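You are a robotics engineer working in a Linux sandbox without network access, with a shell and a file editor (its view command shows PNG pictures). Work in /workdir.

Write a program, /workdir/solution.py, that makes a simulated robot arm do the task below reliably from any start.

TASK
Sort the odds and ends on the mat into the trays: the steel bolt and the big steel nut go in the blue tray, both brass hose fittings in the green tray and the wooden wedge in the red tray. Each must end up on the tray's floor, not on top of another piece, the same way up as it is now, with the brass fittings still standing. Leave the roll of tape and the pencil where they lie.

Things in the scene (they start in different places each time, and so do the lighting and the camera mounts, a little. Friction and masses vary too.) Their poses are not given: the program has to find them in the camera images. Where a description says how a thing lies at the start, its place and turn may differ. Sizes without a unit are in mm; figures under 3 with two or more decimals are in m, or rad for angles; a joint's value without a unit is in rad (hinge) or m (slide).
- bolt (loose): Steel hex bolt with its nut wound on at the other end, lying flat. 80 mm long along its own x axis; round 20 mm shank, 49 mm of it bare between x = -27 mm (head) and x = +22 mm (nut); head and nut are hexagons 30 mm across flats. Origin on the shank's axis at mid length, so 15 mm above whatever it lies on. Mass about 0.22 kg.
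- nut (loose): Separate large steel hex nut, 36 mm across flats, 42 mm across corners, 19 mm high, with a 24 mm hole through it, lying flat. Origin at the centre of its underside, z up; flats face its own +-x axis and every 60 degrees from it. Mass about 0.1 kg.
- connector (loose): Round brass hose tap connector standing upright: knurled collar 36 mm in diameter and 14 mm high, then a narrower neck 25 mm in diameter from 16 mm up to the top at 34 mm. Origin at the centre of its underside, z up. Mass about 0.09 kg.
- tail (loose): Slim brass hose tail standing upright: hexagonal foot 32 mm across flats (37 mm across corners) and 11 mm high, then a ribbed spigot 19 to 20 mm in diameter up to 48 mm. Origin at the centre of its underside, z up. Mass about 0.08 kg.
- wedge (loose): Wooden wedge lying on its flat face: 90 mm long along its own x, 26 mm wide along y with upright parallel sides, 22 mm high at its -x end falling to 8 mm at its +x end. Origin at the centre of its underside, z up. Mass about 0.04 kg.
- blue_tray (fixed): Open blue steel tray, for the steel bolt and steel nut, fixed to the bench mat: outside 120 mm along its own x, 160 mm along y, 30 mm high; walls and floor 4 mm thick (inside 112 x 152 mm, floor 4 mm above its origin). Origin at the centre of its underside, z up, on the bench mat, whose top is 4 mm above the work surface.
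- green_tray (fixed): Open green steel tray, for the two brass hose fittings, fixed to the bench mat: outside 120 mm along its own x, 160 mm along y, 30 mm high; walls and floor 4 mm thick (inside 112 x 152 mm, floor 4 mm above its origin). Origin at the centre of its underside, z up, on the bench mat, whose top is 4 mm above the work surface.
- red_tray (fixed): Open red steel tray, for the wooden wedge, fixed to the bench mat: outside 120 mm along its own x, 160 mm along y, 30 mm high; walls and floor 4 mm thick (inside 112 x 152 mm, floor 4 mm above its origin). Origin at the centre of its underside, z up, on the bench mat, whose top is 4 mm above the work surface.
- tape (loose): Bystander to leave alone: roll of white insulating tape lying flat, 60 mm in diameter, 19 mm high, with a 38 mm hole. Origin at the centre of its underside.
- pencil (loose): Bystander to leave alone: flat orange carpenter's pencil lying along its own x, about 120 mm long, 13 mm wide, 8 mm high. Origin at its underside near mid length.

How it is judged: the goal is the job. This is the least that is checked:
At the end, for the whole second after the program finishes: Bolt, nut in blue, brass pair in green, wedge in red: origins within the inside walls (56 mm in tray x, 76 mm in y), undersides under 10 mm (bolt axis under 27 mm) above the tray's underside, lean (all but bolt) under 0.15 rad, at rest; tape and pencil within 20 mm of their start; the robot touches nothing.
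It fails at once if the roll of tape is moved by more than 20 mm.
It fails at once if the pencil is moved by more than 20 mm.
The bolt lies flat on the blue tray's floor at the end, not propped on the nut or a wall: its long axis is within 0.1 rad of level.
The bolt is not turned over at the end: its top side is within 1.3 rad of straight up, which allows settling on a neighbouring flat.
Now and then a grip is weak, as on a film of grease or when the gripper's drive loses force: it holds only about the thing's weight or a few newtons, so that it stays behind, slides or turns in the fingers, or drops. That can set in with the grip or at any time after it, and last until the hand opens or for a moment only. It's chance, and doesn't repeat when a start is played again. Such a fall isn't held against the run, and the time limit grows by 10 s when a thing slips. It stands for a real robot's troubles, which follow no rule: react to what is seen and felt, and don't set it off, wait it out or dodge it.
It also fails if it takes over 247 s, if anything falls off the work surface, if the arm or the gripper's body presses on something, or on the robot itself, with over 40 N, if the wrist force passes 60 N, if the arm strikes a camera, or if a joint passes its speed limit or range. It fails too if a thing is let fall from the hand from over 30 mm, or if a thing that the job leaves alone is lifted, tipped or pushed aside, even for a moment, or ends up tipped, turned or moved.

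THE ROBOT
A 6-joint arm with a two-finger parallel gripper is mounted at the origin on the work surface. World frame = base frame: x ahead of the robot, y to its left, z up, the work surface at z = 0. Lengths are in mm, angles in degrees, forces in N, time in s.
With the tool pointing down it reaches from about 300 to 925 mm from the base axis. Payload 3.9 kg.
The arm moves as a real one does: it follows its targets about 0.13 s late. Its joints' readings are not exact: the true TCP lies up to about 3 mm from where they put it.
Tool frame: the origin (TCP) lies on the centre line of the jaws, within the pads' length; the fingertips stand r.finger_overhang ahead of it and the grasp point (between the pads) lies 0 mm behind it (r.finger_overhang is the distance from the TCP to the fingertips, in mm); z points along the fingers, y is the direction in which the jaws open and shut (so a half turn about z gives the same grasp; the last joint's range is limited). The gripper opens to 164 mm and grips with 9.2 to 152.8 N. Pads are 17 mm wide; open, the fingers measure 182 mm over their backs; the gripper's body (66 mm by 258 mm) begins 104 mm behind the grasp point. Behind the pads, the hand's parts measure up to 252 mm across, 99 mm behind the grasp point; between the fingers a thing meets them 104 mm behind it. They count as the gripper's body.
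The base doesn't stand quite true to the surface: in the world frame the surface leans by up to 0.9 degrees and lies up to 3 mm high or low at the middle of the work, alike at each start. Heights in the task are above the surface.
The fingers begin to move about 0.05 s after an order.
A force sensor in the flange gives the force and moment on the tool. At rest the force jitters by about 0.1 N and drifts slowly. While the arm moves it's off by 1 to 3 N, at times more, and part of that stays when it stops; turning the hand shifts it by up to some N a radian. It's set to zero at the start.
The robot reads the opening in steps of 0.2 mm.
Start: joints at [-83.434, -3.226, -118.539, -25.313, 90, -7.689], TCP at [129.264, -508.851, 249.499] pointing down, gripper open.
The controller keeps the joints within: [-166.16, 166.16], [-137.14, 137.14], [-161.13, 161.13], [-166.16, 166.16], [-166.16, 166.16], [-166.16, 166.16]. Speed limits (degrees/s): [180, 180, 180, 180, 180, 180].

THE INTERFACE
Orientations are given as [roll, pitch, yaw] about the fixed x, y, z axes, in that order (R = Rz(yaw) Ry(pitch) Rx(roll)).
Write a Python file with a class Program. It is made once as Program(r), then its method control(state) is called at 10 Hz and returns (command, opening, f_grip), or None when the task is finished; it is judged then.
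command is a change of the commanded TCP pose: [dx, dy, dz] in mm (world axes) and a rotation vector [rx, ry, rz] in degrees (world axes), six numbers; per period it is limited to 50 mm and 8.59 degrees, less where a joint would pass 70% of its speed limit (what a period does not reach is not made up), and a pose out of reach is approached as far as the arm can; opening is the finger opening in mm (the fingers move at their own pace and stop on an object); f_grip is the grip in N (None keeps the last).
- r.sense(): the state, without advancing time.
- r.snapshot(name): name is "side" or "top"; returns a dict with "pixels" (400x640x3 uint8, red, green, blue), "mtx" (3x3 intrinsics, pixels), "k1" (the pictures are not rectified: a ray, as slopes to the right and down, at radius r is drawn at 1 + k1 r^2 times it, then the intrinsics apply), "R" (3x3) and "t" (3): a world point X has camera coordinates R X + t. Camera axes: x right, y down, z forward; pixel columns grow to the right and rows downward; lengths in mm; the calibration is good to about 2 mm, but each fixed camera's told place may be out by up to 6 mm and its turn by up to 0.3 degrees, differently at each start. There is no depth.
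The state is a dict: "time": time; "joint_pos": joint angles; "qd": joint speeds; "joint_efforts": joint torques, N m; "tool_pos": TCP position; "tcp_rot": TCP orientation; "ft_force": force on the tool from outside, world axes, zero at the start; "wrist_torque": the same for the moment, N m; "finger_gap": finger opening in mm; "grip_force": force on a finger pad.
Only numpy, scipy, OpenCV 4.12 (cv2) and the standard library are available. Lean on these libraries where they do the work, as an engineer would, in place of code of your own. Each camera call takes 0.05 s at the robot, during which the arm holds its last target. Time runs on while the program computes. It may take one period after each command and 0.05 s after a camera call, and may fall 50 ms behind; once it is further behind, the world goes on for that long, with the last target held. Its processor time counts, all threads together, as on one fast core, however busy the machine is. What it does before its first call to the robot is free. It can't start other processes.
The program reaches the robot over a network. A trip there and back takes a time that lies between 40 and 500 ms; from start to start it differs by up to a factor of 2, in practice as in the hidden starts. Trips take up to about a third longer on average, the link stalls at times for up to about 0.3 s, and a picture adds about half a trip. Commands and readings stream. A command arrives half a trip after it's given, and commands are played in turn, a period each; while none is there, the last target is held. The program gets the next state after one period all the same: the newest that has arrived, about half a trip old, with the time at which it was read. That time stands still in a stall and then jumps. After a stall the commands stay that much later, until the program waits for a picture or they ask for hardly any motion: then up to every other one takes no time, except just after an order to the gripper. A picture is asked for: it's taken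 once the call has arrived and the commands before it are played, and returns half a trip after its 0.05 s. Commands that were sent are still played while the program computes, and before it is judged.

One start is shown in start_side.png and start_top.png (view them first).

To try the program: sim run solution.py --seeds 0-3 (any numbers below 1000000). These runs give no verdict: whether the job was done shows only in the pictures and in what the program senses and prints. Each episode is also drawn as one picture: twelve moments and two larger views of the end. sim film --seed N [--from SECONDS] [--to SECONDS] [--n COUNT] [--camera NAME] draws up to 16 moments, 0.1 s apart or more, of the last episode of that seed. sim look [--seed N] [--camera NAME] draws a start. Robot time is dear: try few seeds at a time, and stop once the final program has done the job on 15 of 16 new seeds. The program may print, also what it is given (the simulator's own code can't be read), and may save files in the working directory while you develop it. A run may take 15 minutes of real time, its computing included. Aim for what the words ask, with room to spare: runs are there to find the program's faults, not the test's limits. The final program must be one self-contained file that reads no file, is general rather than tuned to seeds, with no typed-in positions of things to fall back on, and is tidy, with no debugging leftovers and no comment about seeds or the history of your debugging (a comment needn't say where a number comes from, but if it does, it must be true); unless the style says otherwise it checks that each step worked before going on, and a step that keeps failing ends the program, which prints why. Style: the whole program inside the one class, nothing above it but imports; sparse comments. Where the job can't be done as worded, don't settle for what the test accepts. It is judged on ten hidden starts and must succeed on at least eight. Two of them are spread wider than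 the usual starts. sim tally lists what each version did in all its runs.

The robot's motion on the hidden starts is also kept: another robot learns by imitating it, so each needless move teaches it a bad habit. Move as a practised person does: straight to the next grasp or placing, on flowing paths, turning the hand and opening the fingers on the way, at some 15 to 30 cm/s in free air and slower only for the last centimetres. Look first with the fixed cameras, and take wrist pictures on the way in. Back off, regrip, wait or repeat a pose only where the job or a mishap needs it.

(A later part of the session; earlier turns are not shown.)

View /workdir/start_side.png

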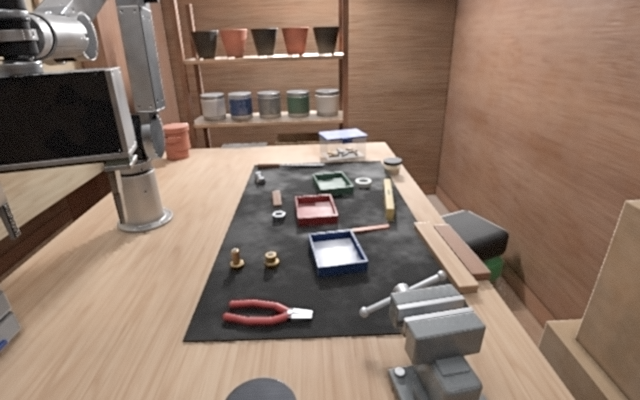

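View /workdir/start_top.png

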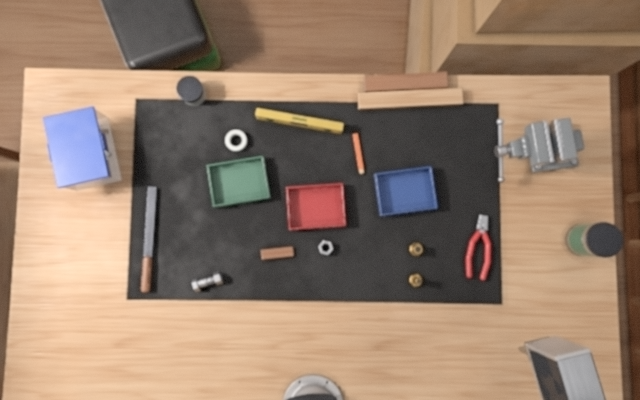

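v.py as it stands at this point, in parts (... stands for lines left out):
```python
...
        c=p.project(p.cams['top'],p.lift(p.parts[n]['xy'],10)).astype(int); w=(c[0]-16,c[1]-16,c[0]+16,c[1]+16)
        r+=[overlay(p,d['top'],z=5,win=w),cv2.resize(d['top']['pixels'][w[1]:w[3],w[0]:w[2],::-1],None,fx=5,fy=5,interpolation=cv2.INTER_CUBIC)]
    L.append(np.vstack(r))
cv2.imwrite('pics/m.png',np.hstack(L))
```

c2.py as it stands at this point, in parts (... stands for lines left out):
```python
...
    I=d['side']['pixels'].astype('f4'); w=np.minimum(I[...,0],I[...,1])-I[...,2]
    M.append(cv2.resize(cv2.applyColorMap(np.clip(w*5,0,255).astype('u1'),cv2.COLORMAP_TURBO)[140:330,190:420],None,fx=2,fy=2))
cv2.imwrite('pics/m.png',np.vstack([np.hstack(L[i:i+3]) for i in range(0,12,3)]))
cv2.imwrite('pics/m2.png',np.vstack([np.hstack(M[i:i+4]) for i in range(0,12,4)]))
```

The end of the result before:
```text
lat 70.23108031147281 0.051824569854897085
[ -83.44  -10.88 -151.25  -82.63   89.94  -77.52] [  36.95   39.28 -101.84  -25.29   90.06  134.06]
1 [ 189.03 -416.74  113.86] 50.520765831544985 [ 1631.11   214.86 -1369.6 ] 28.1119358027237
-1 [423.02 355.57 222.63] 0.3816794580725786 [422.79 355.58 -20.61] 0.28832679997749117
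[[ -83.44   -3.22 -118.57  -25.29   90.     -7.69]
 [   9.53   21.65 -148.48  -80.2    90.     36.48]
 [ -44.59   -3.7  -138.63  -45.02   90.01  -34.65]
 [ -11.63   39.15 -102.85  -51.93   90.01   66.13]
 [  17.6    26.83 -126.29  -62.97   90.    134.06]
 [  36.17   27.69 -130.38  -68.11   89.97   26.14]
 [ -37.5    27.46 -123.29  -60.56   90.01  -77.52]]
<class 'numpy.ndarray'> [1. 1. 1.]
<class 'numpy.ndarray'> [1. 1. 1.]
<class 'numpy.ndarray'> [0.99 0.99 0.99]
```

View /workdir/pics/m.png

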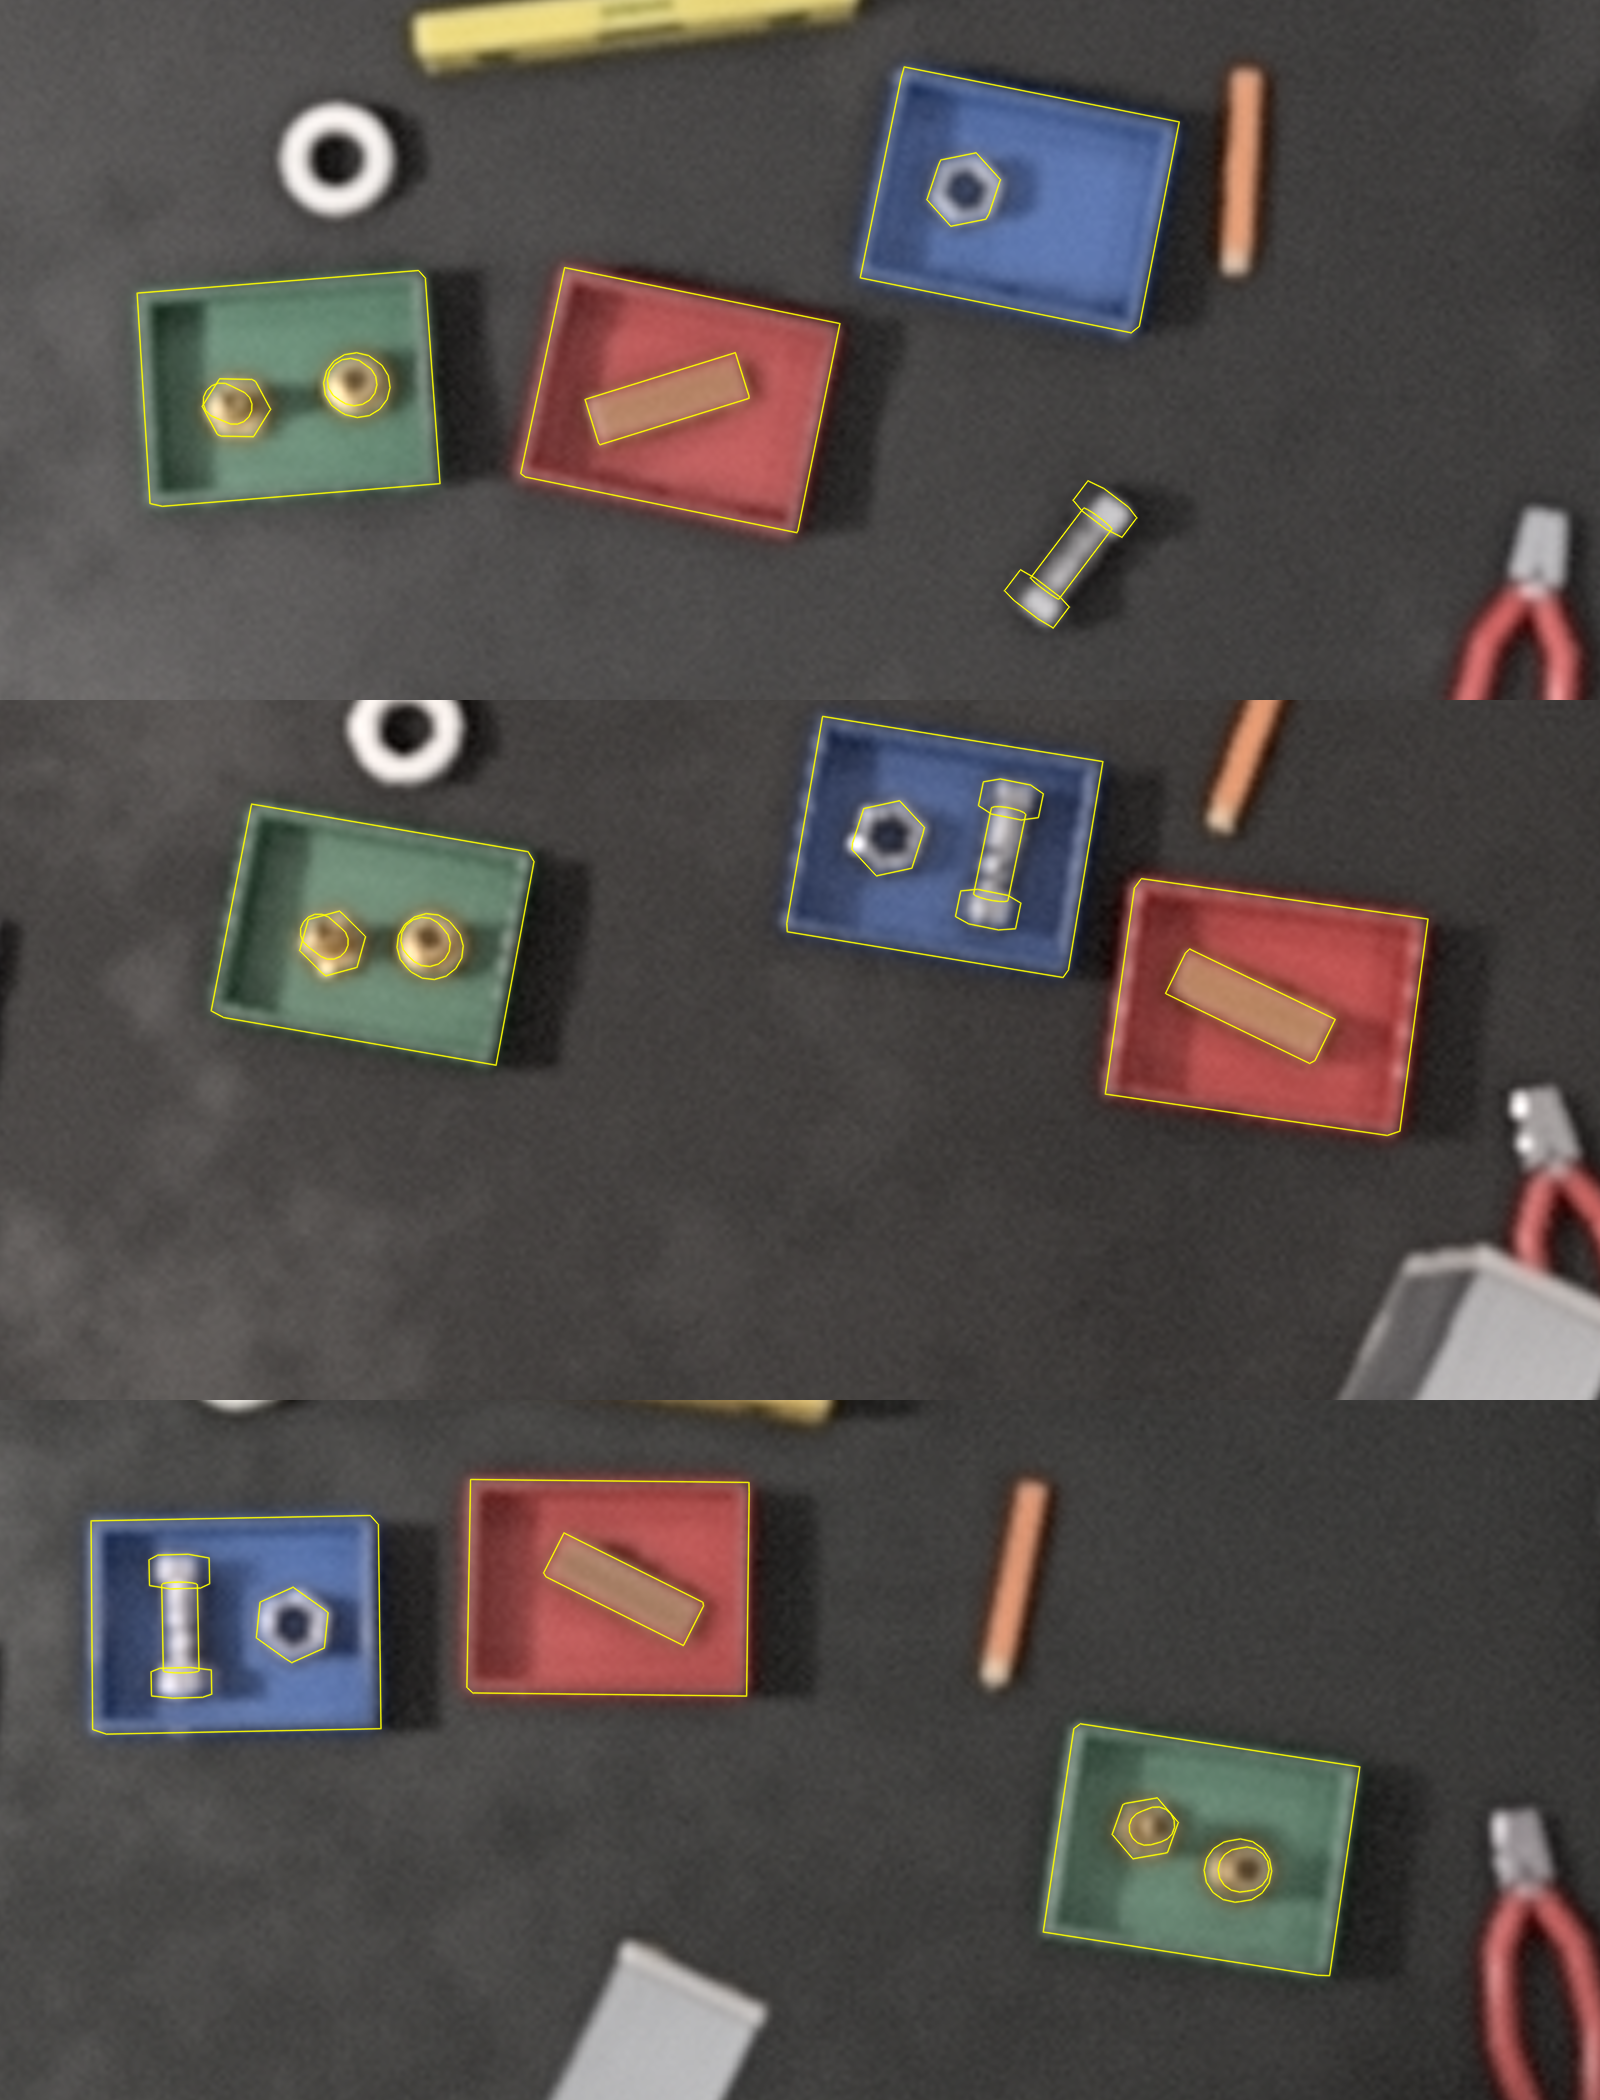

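```bash
cd /workdir; python3 - <<'E'
s=open('solution.py').read()
def sub(a,b):
    global s
    assert s.count(a)==1,a
    s=s.replace(a,b)
def between(a,b,new):
    global s
    i=s.index(a); j=s.index(b,i) if b else len(s); s=s[:i]+new+s[j:]
between('    MAT_PLANE','    def __init__','''    MAT_PLANE = (4.16, 0.00537, 0.00695)  # z = a + b x + c y, measured by touch
    FOOT_RADIUS = 86.0  # the robot's foot, as it appears from above
    SHOULDER, UPPER_ARM, FOREARM, WRIST, SIDESTEP, HAND = 310.0, 423.0, 355.6, 222.6, 70.2, 330.6
    PAD, FINGER = 17.0, 10.0
    RIM, FLOOR = 30.0, 4.0
    CELL, CORNER, GRID = 2.0, np.array([100.0, -700.0]), (450, 700)
    SPEED, TURN_SPEED, DT = 280.0, 60.0, 0.1
    DROOP = 8.0  # a toppled fitting's axis dips towards its top
    TRIES = 6

    # tip: fingertip height at the grasp; gap: what the pads may meet; span: what they must pass
    PARTS = {
        "bolt": dict(tray="blue", tip=4, gap=(17, 23), span=20, force=16),
        "nut": dict(tray="blue", tip=3, gap=(33, 43), span=38, force=12),
        "connector": dict(tray="green", tip=18, gap=(16, 28), span=25, force=12),
        "tail": dict(tray="green", tip=18, gap=(16, 28), span=25, force=12),
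        "wedge": dict(tray="red", tip=3, gap=(23, 29), span=26, force=12),
    }
    BRASS, STEEL, LONG = ("connector", "tail"), ("bolt", "nut"), ("bolt", "wedge")

''')
sub("        self.parts, self.trays = {}, {}\n","        self.parts, self.trays = {}, {}\n")
s=s.replace("FLANGE_RADIUS","FOOT_RADIUS")
between('    @staticmethod\n    def make_shapes','    def place_shape','''    def make_shapes(self):
        """Each shape is a list of convex pieces resting on z = 0; a toppled one points along +x."""
        def prism(across, z0, z1, n=16):
            a = (np.arange(n) + 0.5) * 2 * np.pi / n
            radius = across / 2 / (np.cos(np.pi / 6) if n == 6 else 1)
            return np.array([[radius * np.cos(t), radius * np.sin(t), z] for t in a for z in (z0, z1)])

        def lay(pieces, angle, middle):
            pieces = [Rotation.from_euler("y", angle, degrees=True).apply(p - (0, 0, middle)) for p in pieces]
            low = min(p[:, 2].min() for p in pieces)
            return [p - (0, 0, low) for p in pieces]

        connector = [prism(36, 0, 14), prism(25, 14, 34)]
        tail = [prism(32, 0, 11, 6), prism(19, 11, 48)]
        return {
            ("tray", "up"): [np.array(list(itertools.product((-60.0, 60), (-80, 80), (0, self.RIM))))],
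            ("bolt", "up"): lay([prism(30, -40, -26, 6), prism(20, -26, 24), prism(30, 24, 39, 6)], 90, 0),
            ("nut", "up"): [prism(36, 0, 19, 6)],
            ("wedge", "up"): [np.array([(x, y, z) for x, h in ((-45.0, 22), (45, 8)) for y in (-13, 13) for z in (0, h)])],
            ("connector", "up"): connector,
            ("connector", "toppled"): lay(connector, 90 + self.DROOP, 15),
            ("tail", "up"): tail,
            ("tail", "toppled"): lay(tail, 90 + self.DROOP, 20),
        }

''')
sub('    # ---------- cameras ----------\n','''    def arm(self, pos, yaw, tilt):
        """The arm's joints for rows of tool poses, and whether each pose is safely within reach."""
        def flat(xy, z=0.0):
            return np.c_[xy, np.broadcast_to(z, len(xy))]

        yaw, lean = np.broadcast_to(yaw, len(pos)), np.radians(np.broadcast_to(tilt, len(pos)))
        heading = self.turn(np.array([1.0, 0]), yaw)
        back = flat(heading * np.sin(lean)[:, None], np.cos(lean))
        jaws = flat(self.turn(heading, 90))
        wrist = pos + self.HAND * back
        swing = np.degrees(np.arctan2(wrist[:, 1], wrist[:, 0])
                           - np.arcsin(np.minimum(1, self.SIDESTEP / np.hypot(*wrist[:, :2].T))))
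        out = self.turn(np.array([1.0, 0]), swing)
        link = np.cross(flat(self.turn(out, 90)), back)
        link /= np.linalg.norm(link, axis=1, keepdims=True)
        knuckle = wrist - self.WRIST * link
        ahead, rise = (knuckle[:, :2] * out).sum(1), knuckle[:, 2] - self.SHOULDER
        span = np.hypot(ahead, rise)
        fold = np.arccos(np.clip((self.UPPER_ARM ** 2 + span ** 2 - self.FOREARM ** 2) / (2 * self.UPPER_ARM * span), -1, 1))
        slope = np.arctan2(rise, ahead) + fold
        elbow = flat(out * (self.UPPER_ARM * np.cos(slope))[:, None], self.SHOULDER + self.UPPER_ARM * np.sin(slope))
        forearm = np.arctan2(knuckle[:, 2] - elbow[:, 2], ahead - self.UPPER_ARM * np.cos(slope))
        bend = np.degrees(np.arcsin(link[:, 2]) - forearm)
        twist = np.degrees(np.arctan2((link * jaws).sum(1), (link * np.cross(jaws, back)).sum(1)))
        twist += 360 * np.round((swing - yaw - twist) / 360)
        ok = ((span > 147) & (span < 750) & (ahead > 100) & (knuckle[:, 2] > 150)
              & (bend > -45) & (bend < 120) & (np.abs(twist) < 150))
        return dict(ok=ok, elbow=elbow, knuckle=knuckle, wrist=wrist, back=back, jaws=jaws)

    def limbs(self, pos, yaw):
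        """Rods (end, end, radius) that enclose what the upright hand and its arm may hide."""
        arm = self.arm(pos, yaw, 0.0)
        rods = [(arm["elbow"], arm["knuckle"], 115), (arm["knuckle"], arm["wrist"], 60), (arm["wrist"], pos, 48)]
        for height in (115, 170, 225):
            middle = pos + height * arm["back"]
            rods.append((middle - 108 * arm["jaws"], middle + 108 * arm["jaws"], 45))
        return rods

    def behind_arm(self, camera, pixels, pos, yaw):
        """For each hand pose (rows), which of the pixels (columns) the arm hides."""
        cam, hidden = self.cams[camera], False
        for a, b, radius in self.limbs(pos, yaw):
            size = radius * cam["mtx"][0, 0] / ((a + b) / 2 @ cam["R"][2] + cam["t"][2])
            a, b = self.project(cam, a)[:, None], self.project(cam, b)[:, None]
            along = np.clip(((pixels - a) * (b - a)).sum(-1) / (((b - a) ** 2).sum(-1) + 1e-6), 0, 1)
            hidden = hidden | (np.linalg.norm(pixels - a - along[..., None] * (b - a), axis=-1) < size[:, None])
        return hidden

    # ---------- cameras ----------
''')
between('    def cell_pixels','    def find_edge','')
between('    def cover(','    def silhouette','''    def cover(self, things, margin, camera="top"):
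        mask = self.draw(self.cams[camera], [p for t in things for p in self.place_shape(t)])
        return cv2.dilate(mask, cv2.getStructuringElement(cv2.MORPH_ELLIPSE, (2 * margin + 1,) * 2)) > 127

    def open_to_view(self, camera):
        """Where the camera sees the mat, or things on it, rather than the arm."""
        grid = np.stack(np.meshgrid(np.arange(1.5, 640, 4), np.arange(1.5, 400, 4)), -1)
        hidden = self.behind_arm(camera, grid.reshape(-1, 2), self.pos[None], self.yaw).reshape(grid.shape[:2])
        return (self.draw(self.cams[camera], [self.lift(self.mat)]) > 127) & ~hidden.repeat(4, 0).repeat(4, 1)

    def view(self, camera, feature, valid, centre, radius, blur=0.9):
        """A window of a feature picture round a point, for comparing with silhouettes."""
        cam = self.cams[camera]
        middle = self.project(cam, centre)
        half = radius * cam["mtx"][0, 0] / (cam["R"] @ centre + cam["t"])[2] + 3
        x0, y0 = np.clip(middle - half, 0, (630, 390)).astype(int)
        x1, y1 = np.clip(middle + half, (x0 + 4, y0 + 4), (640, 400)).astype(int)
        return dict(cam=cam, window=(x0, y0, x1, y1), blur=blur, seen=feature[y0:y1, x0:x1], valid=valid[y0:y1, x0:x1])

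    def side_view(self, part, scene, others):
        """The yellow of a brass or wooden part from the side, less what stands in front of it."""
        cam, centre = self.cams["side"], self.lift(part["xy"], part["base"] + 18)
        fronts = []
        for tray in self.trays.values():
            corners = self.tray_outline(tray)
            posts = np.vstack([np.linspace(a, b, 4, endpoint=False) for a, b in zip(corners, np.roll(corners, -1, 0))])
            for ends in np.stack([posts, np.roll(posts, -1, 0)], 1):
                if (self.lift(ends.mean(0), 18) - centre) @ cam["R"][2] < 0:
                    fronts.append(np.vstack([self.lift(ends), self.lift(ends, self.RIM)]))
        walls = cv2.dilate(self.draw(cam, fronts), np.ones((3, 3))) > 127
        valid = scene["side_open"] & ~walls & ~self.cover(others, 2, "side")
        view = self.view("side", scene["yellow"], valid, centre, 60 if part["name"] == "wedge" else 40, 1.3)
        level = np.percentile(np.r_[0, view["seen"][view["valid"] & (view["seen"] > 4)]], 70)
        return dict(view, seen=np.clip(view["seen"] / max(level, 8), 0, 1))

''')
sub('''    def find_trays(''','''    def tray_outline(self, tray):
        return self.turn(np.array([[-58.0, -78], [-58, 78], [58, 78], [58, -78]]), tray["yaw"]) + tray["xy"]

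    def find_trays(''')
between('    def candidates','    @staticmethod\n    def assign','''    def scene(self, shots, contrast):
        rgb = shots["side"]["pixels"].astype(np.float32)
        yellow = np.maximum(rgb[..., :2].min(-1) - rgb[..., 2], 0)
        yellow = cv2.morphologyEx(yellow, cv2.MORPH_TOPHAT, np.ones((25, 25)))
        return dict(image=shots["top"]["pixels"].astype(np.float32), contrast=contrast, yellow=yellow,
                    top_open=self.open_to_view("top"), side_open=self.open_to_view("side"))

    def top_view(self, name, xy, scene, valid, blob):
        contrast = scene["contrast"]
        feature = np.clip((contrast - 10) / max(0.8 * np.median(contrast[blob]) - 10, 10), 0, 1)
        return self.view("top", feature, valid, self.lift(xy, 15), 65 if name in self.LONG else 42)

    def fit_part(self, name, xy, views, poses=("up",)):
        fits = []
        for pose in poses:
            symmetry = 360 if pose == "toppled" or name == "wedge" else 180 if name == "bolt" else 60
            thing = dict(name=name, pose=pose, xy=xy, base=self.ground(xy))
            fits.append(dict(self.fit(thing, views, range(0, symmetry, 12)), views=views[:1]))
        return max(fits, key=lambda fit: fit["score"])

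    def search(self, names, scene, valid, poses):
        """Finds the named parts among the blobs of the top picture, or returns None."""
        top = self.cams["top"]
        count, labels, stats, centres = cv2.connectedComponentsWithStats(((scene["contrast"] > 30) & valid).astype(np.uint8))
        found = {name: {} for name in names}
        for i in range(1, count):
            area = stats[i, cv2.CC_STAT_AREA]
            if not 50 < area < 750:
                continue
            blob = labels == i
            xy = self.meet(top, self.rays(top, centres[i]), 15)[0]
            red, _, blue = scene["image"][blob].mean(0)
            warm = (red - blue) / (red + blue) > 0.13
            others = cv2.dilate(((labels > 0) & ~blob).astype(np.uint8), np.ones((3, 3))) > 0
            for name in names:
                wrong_colour = warm == (name in self.STEEL) and not self.tray_at(xy)
                if not wrong_colour and (area > 110 if name in self.LONG else area < 380):
                    view = self.top_view(name, xy, scene, valid & ~others, blob)
                    found[name][i] = self.fit_part(name, xy, [view], poses if name in self.BRASS else ("up",))
        return self.assign(found)

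    def add_side_view(self, name, scene, poses):
        """Settles what the top picture leaves open: a fitting's pose and the wedge's thick end."""
        part = self.parts[name]
        if name in self.STEEL:
            return
        views = part["views"] + [self.side_view(part, scene, [p for n, p in self.parts.items() if n != name])]
        if name == "wedge":
            yaw = max((self.fit(part, views, [part["yaw"] + flip]) for flip in (0, 180)), key=lambda f: f["score"])["yaw"]
            best = dict(part, yaw=yaw)
        else:
            best = self.fit_part(name, part["xy"], views, poses)
        self.parts[name] = self.fit(best, views[:1], [best["yaw"]])

''')
sub("        return {n: found[n][i] for n, i in zip(names, ids)}\n","""        parts = {n: found[n][i] for n, i in zip(names, ids)}
        return parts if all(p["score"] > 0.45 for p in parts.values()) else None
""")
between('    def survey','    # ---------- planning','''    def photograph(self):
        shots = {name: self.r.snapshot(name) for name in ("top", "side")}
        return shots, cv2.GaussianBlur(shots["top"]["pixels"].astype(np.float32), (0, 0), 0.5)

    def survey(self):
        """The first look: cameras, trays, parts, and everything else as obstacles and background."""
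        shots, image = self.photograph()
        self.calibrate(shots)
        on_mat = self.open_to_view("top")
        bare = self.mat_colour(image, on_mat)
        scene = self.scene(shots, self.contrast(image, bare))
        self.find_trays(image, on_mat, scene["contrast"])
        valid = on_mat & ~self.cover(self.trays.values(), 2)
        self.parts = self.search(list(self.PARTS), scene, valid, ("up",))
        if not self.parts:
            raise self.Failure("not all five parts can be made out on the mat")
        self.add_side_view("wedge", scene, ("up",))

        loose = self.cover(self.parts.values(), 3)
        clutter = cv2.morphologyEx(((scene["contrast"] > 35) & valid & ~loose).astype(np.uint8), cv2.MORPH_OPEN, np.ones((2, 2)))
        kept = (cv2.dilate(clutter | ~valid, np.ones((7, 7))) > 0) & ~(loose & valid)
        self.background, self.brightest = np.where(kept[..., None], image, bare), np.where(kept, 1.5, 1.1)
        cells = np.stack(np.indices(self.GRID), -1) * self.CELL + self.CORNER
        pixels = self.project(self.cams["top"], self.lift(cells, 10)).astype(np.float32)
        self.fixed = cv2.remap(clutter, pixels, None, cv2.INTER_NEAREST) * np.float32(self.RIM)
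        for tray in self.trays.values():
            cv2.polylines(self.fixed, [self.to_cells(self.tray_outline(tray))], True, self.RIM, 2, cv2.LINE_8, 4)

    def locate(self, lost):
        """Checks every part in view against new pictures and searches for those that have moved."""
        shots, image = self.photograph()
        scene = self.scene(shots, self.contrast(image, self.background, self.brightest))
        poses, valid = ("up", "toppled"), scene["top_open"]
        missing, seen = list(lost), []
        for name, part in self.parts.items():
            blob = self.cover([part], 0)
            if name in lost or valid[blob].mean() < 0.9:
                continue
            others = self.cover([p for n, p in self.parts.items() if n != name and n not in lost], 3)
            view = self.top_view(name, part["xy"], scene, valid & ~others & self.cover([part], 5), blob)
            fit = dict(self.fit(part, [view], [part["yaw"]]), views=[view])
            if fit["score"] > 0.6 and np.linalg.norm(fit["xy"] - part["xy"]) < 6:
                self.parts[name] = fit
                seen += [name] * (name in self.BRASS and self.tray_at(fit["xy"]) is not None)
            else:
                missing.append(name)
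        known = self.cover([p for n, p in self.parts.items() if n not in missing], 3)
        found = self.search(missing, scene, valid & ~known, poses)
        if found is None:
            return missing
        self.parts.update(found)
        for name in seen + missing:
            self.add_side_view(name, scene, poses)
        return []

''')
between('    def heights(','    def room_map','''    def heights(self, without=None):
        heights = self.fixed.copy()
        for name, part in self.parts.items():
            if name != without:
                # the two fittings look alike from above, so either may be the taller
                top = max(p[:, 2].max() for p in self.shapes["tail" if name in self.BRASS else name, part["pose"]])
                for piece in self.place_shape(part):
                    outline = cv2.convexHull(self.to_cells(piece[:, :2]))
                    cv2.fillConvexPoly(heights, outline, float(top + part["base"]), cv2.LINE_8, 4)
        return heights

''')
between('    def finger_outline','    def choose','''    def finger_outline(self, opening, tilt):
        """The fingers seen from above, as far up as they could meet anything."""
        xs = np.linspace(-self.PAD / 2, self.PAD / 2, 3) if tilt == 0 else np.sign(tilt) * np.linspace(-14, 34, 7)
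        return np.array([(x, s * (opening / 2 + d)) for x in xs for s in (-1, 1) for d in (0, self.FINGER)])

    def awkwardness(self, pos, yaw, tilt):
        """A cost for poses out of reach, or with the hand's body past the mat's far or side edges."""
        arm = self.arm(pos, yaw, tilt)
        ends = (pos + 150 * arm["back"])[:, None] + np.array([-135, 135])[:, None] * arm["jaws"][:, None]
        past = np.maximum(ends[..., 0] - self.mat[:, 0].max(), np.abs(ends[..., 1]) - np.abs(self.mat[:, 1]).max())
        raised = self.arm(pos + (0, 0, 70), yaw, tilt)
        return 1000 * ~(arm["ok"] & raised["ok"]) + (past.max(1) + 40 * (tilt != 0)).clip(0) * (0.3 if tilt else 0.02)

    def best_grasp(self, name, slides, turns, lean, span):
        """The best of some grasps, given along the part's own x axis and as turns from it."""
        part, room_map, plans = self.parts[name], self.room_map(name), []
        reach, angle = self.r.finger_overhang, np.radians(lean)
        tip = self.PARTS[name]["tip"] if part["pose"] == "up" else 3
        height = part["base"] + tip + reach * np.cos(angle) + self.PAD / 2 * np.sin(angle)
        slide = np.array(slides, float)
        pos = self.lift(part["xy"] + self.turn(np.c_[slide, 0 * slide], part["yaw"]), height)
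        for turn, play in itertools.product(turns, (12, 9, 6, 4, 2.5)):
            yaw, opening = np.full(len(pos), part["yaw"] + turn), span + 2 * play
            tilt = lean * round(np.cos(np.radians(turn)))
            room = self.room(room_map, self.finger_outline(opening, tilt), pos[:, :2], yaw)
            if play == 12:
                awkward = self.awkwardness(pos, yaw, tilt)
            safety = np.where(awkward < 1000, np.minimum(room, play), -1)
            cost = 0.02 * np.abs(yaw - self.yaw) + 0.1 * np.abs(slide - slide[0]) - safety - 0.3 * np.minimum(room, 14) + awkward
            i = cost.argmin()
            plans.append(dict(pos=pos[i], yaw=yaw[i], tilt=tilt, opening=opening, safety=safety[i], cost=cost[i]))
        return min(plans, key=lambda plan: plan["cost"])

    def plan_grasp(self, name):
        part, span = self.parts[name], self.PARTS[name]["span"]
        half_turns = np.arange(-540, 361, 180)
        if part["pose"] == "toppled":
            for lean in (45, 35):
                plan = self.best_grasp(name, (16,), half_turns, lean, 30)
                if plan["safety"] >= 4 and plan["cost"] < 5:
                    return plan
            return self.best_grasp(name, (11,), half_turns, 0, 26)
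        slides, turns = {
            "bolt": ((0, -5, 5, -9, 9), half_turns),
            "wedge": ((-7, -15, 1, -23, 9, -31, 17), half_turns),
            "nut": ((0,), np.arange(-270, 271, 60)),
        }.get(name, ((0,), self.yaw - part["yaw"] + np.arange(-120, 121, 10)))
        return self.best_grasp(name, slides, turns, 0, span)

    def plan_place(self, name, opening):
        """Where to set the held part down.

        A toppled fitting taken with a leaning hand is stood up on the way. Taken from straight
        above, it is laid on the mat where a leaning hand can get at it.
        """
        part, colour = self.parts[name], self.PARTS[name]["tray"]
        tilt = -np.sign(self.tilt) * min(55, 90 + self.DROOP - abs(self.tilt))
        held = np.vstack(self.place_shape(part)) - self.pos
        held = Rotation.from_euler("zy", (-self.yaw, tilt - self.tilt), degrees=True).apply(held)
        hull = cv2.approxPolyDP(cv2.convexHull(held[:, :2].astype(np.float32)), 1.0, True)[:, 0]
        outline = np.vstack([hull, (hull + np.roll(hull, 1, 0)) / 2, self.finger_outline(opening, tilt)])
        pose = "up" if self.tilt else part["pose"]
        if pose == "up":
            # the first of a pair leaves half of the tray free
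            shared = any(n != name and s["tray"] == colour and not self.is_sorted(n) for n, s in self.PARTS.items())
            ys = (-38, -32, 32, 38) if shared else np.arange(-48, 49, 8)
            turns = np.arange(-180, 181, 15) if self.tilt else np.arange(-90, 91, 7.5)
            x, y, turn = np.array(list(itertools.product(np.arange(-32, 33, 8), ys, turns))).T
            xy = self.trays[colour]["xy"] + self.turn(np.c_[x, y], self.trays[colour]["yaw"])
            base, enough = self.FLOOR, 20
        else:
            radius, bearing, skew, lap = np.array(list(itertools.product(
                range(440, 581, 20), range(-36, 37, 2), (-50, 0, 50), (-360, 0, 360)))).T
            xy, turn = self.turn(np.c_[radius, 0 * radius], bearing), bearing + skew + lap - part["yaw"]
            free = np.array([self.tray_at(p) is None for p in xy[::9]]).repeat(9)
            xy, turn, base, enough = xy[free], turn[free], 0.0, 45
        below = -held[:, 2].min()
        pos, yaw = self.lift(xy, base + below + (1.5 if self.tilt else 0.6)), self.yaw + turn
        room = self.room(self.room_map(name), outline, xy, yaw)
        cost = (0.03 * np.abs(turn) + 0.02 * np.linalg.norm(xy - self.pos[:2], axis=1) - np.minimum(room, enough)
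                + self.awkwardness(pos, yaw, tilt))
        i = cost.argmin()
        if room[i] < 3 or cost[i] > 500:
            return None
        offset = self.turn(held[:, :2].mean(0), yaw[i]) if self.tilt else self.turn(part["xy"] - self.pos[:2], turn[i])
        result = dict(part, pose=pose, xy=xy[i] + offset, yaw=(part["yaw"] + turn[i]) % 360, base=base)
        return dict(pos=pos[i], yaw=yaw[i], tilt=tilt, result=result,
                    below=np.linalg.norm(held, axis=1).max() if self.tilt else below,
                    radius=np.linalg.norm(outline, axis=1).max())

    def plan_viewpoint(self, spots):
        """The nearest pose from which the arm hides none of some spots on the mat."""
        x, y, turn = np.array(list(itertools.product(range(120, 721, 40), range(-400, 401, 40), (0, -35, 35, -70, 70)))).T
        pos, yaw = self.lift(np.c_[x, y], 100), self.yaw + turn
        usable = self.arm(pos, yaw, 0.0)["ok"] & (np.hypot(x, y) > 380)
        pos, yaw = pos[usable], yaw[usable]
        cost = np.linalg.norm(pos - self.pos, axis=1) + 2 * np.abs(yaw - self.yaw)
        for camera, weight in (("top", 20000), ("side", 300)):
            cost += weight * self.behind_arm(camera, self.project(self.cams[camera], self.lift(spots, 20)), pos, yaw).mean(1)
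        return pos[cost.argmin()], yaw[cost.argmin()]

    def is_sorted(self, name):
        """In its tray, the right way up, and clear of the walls and of the other parts."""
        part = self.parts[name]
        if part["pose"] != "up" or self.tray_at(part["xy"]) != self.PARTS[name]["tray"]:
            return False
        core = np.vstack(self.shapes[name, "up"])[:, :2] * 0.8
        return self.room(self.room_map(name), core, part["xy"][None], np.array([part["yaw"]]))[0] > 0

''')
sub("min(340, reach[0]","min(400, reach[0]")
between('    def travel',None,'''    def travel(self, goal, yaw, tilt=0.0, opening=None):
        """Moves the empty hand; returns False if it met something on the way down."""
        opening = opening or self.opening
        radius = min(max(opening, self.opening), 70) / 2 + self.FINGER + 3
        calm = self.state["ft_force"][2]
        for pos, way, lean, free in self.route(goal, yaw, tilt, self.r.finger_overhang + 3 * bool(tilt or self.tilt), radius):
            if free:
                self.opening = opening
            sinking = pos[2] < self.pos[2] - 0.1
            yield self.step(pos, way, lean)
            if sinking and self.state["ft_force"][2] - calm > 18:
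                return False
            calm = min(calm + 1, self.state["ft_force"][2])
        yield self.step()
        return True

    def grip(self, name):
        """Shuts the fingers; returns their gap once they press on something, else None."""
        was, self.opening, self.force = self.opening, 0.0, self.PARTS[name]["force"]
        last = self.state
        for _ in range(18):
            yield self.step()
            now = self.state
            gap = now["finger_gap"]
            if now["time"] > last["time"] and last["finger_gap"] < was - 1:
                if gap < 8:
                    break
                if abs(gap - last["finger_gap"]) < 0.5 and now["grip_force"] > 0.6 * self.force:
                    return gap
            last = now
        return None

    def release(self, opening):
        self.opening = opening
        for _ in range(3):
            yield self.step()

    def carry(self, name, place, gap):
        """Takes the held part to its place; returns where it was last felt if it is lost."""
        felt = self.pos[:2]
        for pos, yaw, tilt, _ in self.route(place["pos"], place["yaw"], place["tilt"], place["below"], place["radius"], name):
            pace = pos - self.pos
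            yield self.step(pos, yaw, tilt)
            if self.state["finger_gap"] < gap - 8:
                spots = np.array([felt, self.state["tool_pos"][:2]])
                for share in (0.6, 0.25):
                    yield self.step(self.pos + share * np.r_[pace[:2], abs(pace[2])], self.yaw, self.tilt)
                return spots
            felt = self.state["tool_pos"][:2]
        yield self.step()
        return None

    def look(self, spots, lost=()):
        """Draws the arm back from some spots and updates the parts, widening the view if need be."""
        ring = self.turn(np.array([55.0, 0]), np.arange(0, 360, 45))
        near = np.vstack([spots, (np.asarray(spots)[:, None] + ring).reshape(-1, 2)])
        low, high = self.mat.min(0) + 20, self.mat.max(0) - 20
        everywhere = np.stack(np.meshgrid(*np.linspace(low, high, 12).T), -1).reshape(-1, 2)
        for area in (near, everywhere, everywhere):
            yield from self.travel(*self.plan_viewpoint(area), opening=max(self.opening, 40))
            for _ in range(2):
                yield self.step()
            lost = self.locate(lost)
            if not lost:
                return
        raise self.Failure(f"cannot find the {' and the '.join(lost)} in a pose that can be grasped")

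    def move_part(self, name, grasp):
        """One pick and place; after a mishap it finds the part again and returns."""
        part, (narrowest, widest) = self.parts[name], self.PARTS[name]["gap"]
        gap = place = None
        if (yield from self.travel(grasp["pos"], grasp["yaw"], grasp["tilt"], grasp["opening"])):
            gap = yield from self.grip(name)
        if gap and narrowest < gap < widest:
            self.pos = np.array(self.state["tool_pos"], float)
            place = self.plan_place(name, gap + 14)
        if place is None:
            print(f"No good hold on the {name}, or no room for it; looking again")
            if self.opening == 0:
                yield from self.release(grasp["opening"])
            yield from self.look([part["xy"]], [name])
            return
        spots = yield from self.carry(name, place, gap)
        if spots is not None:
            print(f"The {name} slipped from the fingers; looking for it")
            yield from self.look(spots, [name])
            return
        yield from self.release(gap + 14)
        self.parts[name] = place["result"]
        if place["result"]["pose"] == "toppled":
            yield from self.look([place["result"]["xy"]], [name])

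    def run(self):
        self.survey()
        tries = dict.fromkeys(self.PARTS, 0)
        while todo := [name for name in self.PARTS if not self.is_sorted(name)]:
            name, grasp = self.choose(todo)
            if grasp["safety"] < 2:
                raise self.Failure(f"the fingers cannot get at the {' or the '.join(todo)}")
            tries[name] += 1
            if tries[name] > self.TRIES:
                raise self.Failure(f"the {name} is still not in its tray after {self.TRIES} tries")
            yield from self.move_part(name, grasp)
            if all(map(self.is_sorted, self.PARTS)):
                yield from self.look([part["xy"] for part in self.parts.values()])
        print("All five parts are in their trays")
''')
sub("        self.script = self.run()","        self.script = self.run()")
open('solution.py','w').write(s)
E
cat > t1.py <<'E'
from off import *
def replay(i):
    L,S=run(i); f=Fake({'top':S[0][1],'side':S[1][1]}); p=solution.Program(f); t=time.process_time(); p.survey(); print(i,'survey %.2f'%(time.process_time()-t))
    return p,f,L,S
if __name__=='__main__':
  R=[]
  for i,lost in (('0e70f',['bolt']),('b1c95',['connector']),('bb1dc',[]),('d9099',[])):
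    p,f,L,S=replay(i); f.d={'top':S[2][1],'side':S[3][1]}; old=p.parts; p.parts=S[2][2]; p.pos=L[-1][2]; p.yaw=L[-1][3]
    t=time.process_time(); print(p.locate(lost),time.process_time()-t,{n:(v['pose'],round(float(v['score']),2),p.is_sorted(n)) for n,v in p.parts.items()})
    t=time.process_time(); p.plan_viewpoint(np.random.rand(45,2)*100+500); print(time.process_time()-t)
    for n in old: t=time.process_time(); p.plan_grasp(n); print('%.3f'%(time.process_time()-t),end=' ')
    r=[]
    for c in ('top','side'):
        im=f.d[c]['pixels'][...,::-1].copy(); im[~p.open_to_view(c),2]=255; r.append(im)
    r.append(cv2.applyColorMap(np.clip(p.contrast(cv2.GaussianBlur(f.d['top']['pixels'].astype('f4'),(0,0),.5),p.background,p.brightest)*2.5,0,255).astype('u1'),cv2.COLORMAP_TURBO))
    R.append(np.hstack(r))
  cv2.imwrite('pics/m.png',np.vstack(R))
  W=[]
  for d in load():
    p=solution.Program(Fake(d)); p.survey(); w=p.parts['wedge']; c=p.project(p.cams['side'],p.lift(w['xy'],10)).astype(int); win=(c[0]-26,c[1]-16,c[0]+26,c[1]+16)
    W.append(np.vstack([overlay(p,d['side'],'side',6,win),cv2.resize(d['side']['pixels'][win[1]:win[3],win[0]:win[2],::-1],None,fx=6,fy=6,interpolation=cv2.INTER_CUBIC)]))
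  cv2.imwrite('pics/m2.png',np.vstack([np.hstack(W[:6]),np.hstack(W[6:])]))
E
rm pics/m.png pics/m2.png; python3 t1.py
```

View /workdir/pics/m.png

View /workdir/pics/m2.png

```text
0e70f survey 0.44
[] 0.13994350900000008 {'bolt': ('up', 0.76, False), 'nut': ('up', 0.8, np.True_), 'connector': ('up', 0.95, np.True_), 'tail': ('up', 0.94, np.True_), 'wedge': ('up', 0.97, np.True_)}
0.054923192000000176
0.008 0.011 0.023 0.021 0.008 b1c95 survey 0.45
[] 0.10297690800000003 {'bolt': ('up', 0.87, False), 'nut': ('up', 0.85, False), 'connector': ('up', 0.96, False), 'tail': ('up', 0.97, False), 'wedge': ('up', 0.99, False)}
0.05331960200000019
0.008 0.010 0.026 0.028 0.010 bb1dc survey 0.42
[] 0.13533438399999964 {'bolt': ('up', 0.91, np.True_), 'nut': ('up', 0.8, np.True_), 'connector': ('up', 0.94, np.True_), 'tail': ('up', 0.95, np.True_), 'wedge': ('up', 0.97, np.True_)}
0.04520994499999986
0.009 0.011 0.024 0.022 0.007 d9099 survey 0.41
[] 0.1535386889999999 {'bolt': ('up', 0.93, np.True_), 'nut': ('up', 0.8, np.True_), 'connector': ('up', 0.97, np.True_), 'tail': ('up', 0.96, np.True_), 'wedge': ('up', 0.97, np.True_)}
0.0486849669999998
0.008 0.010 0.021 0.020 0.007
```

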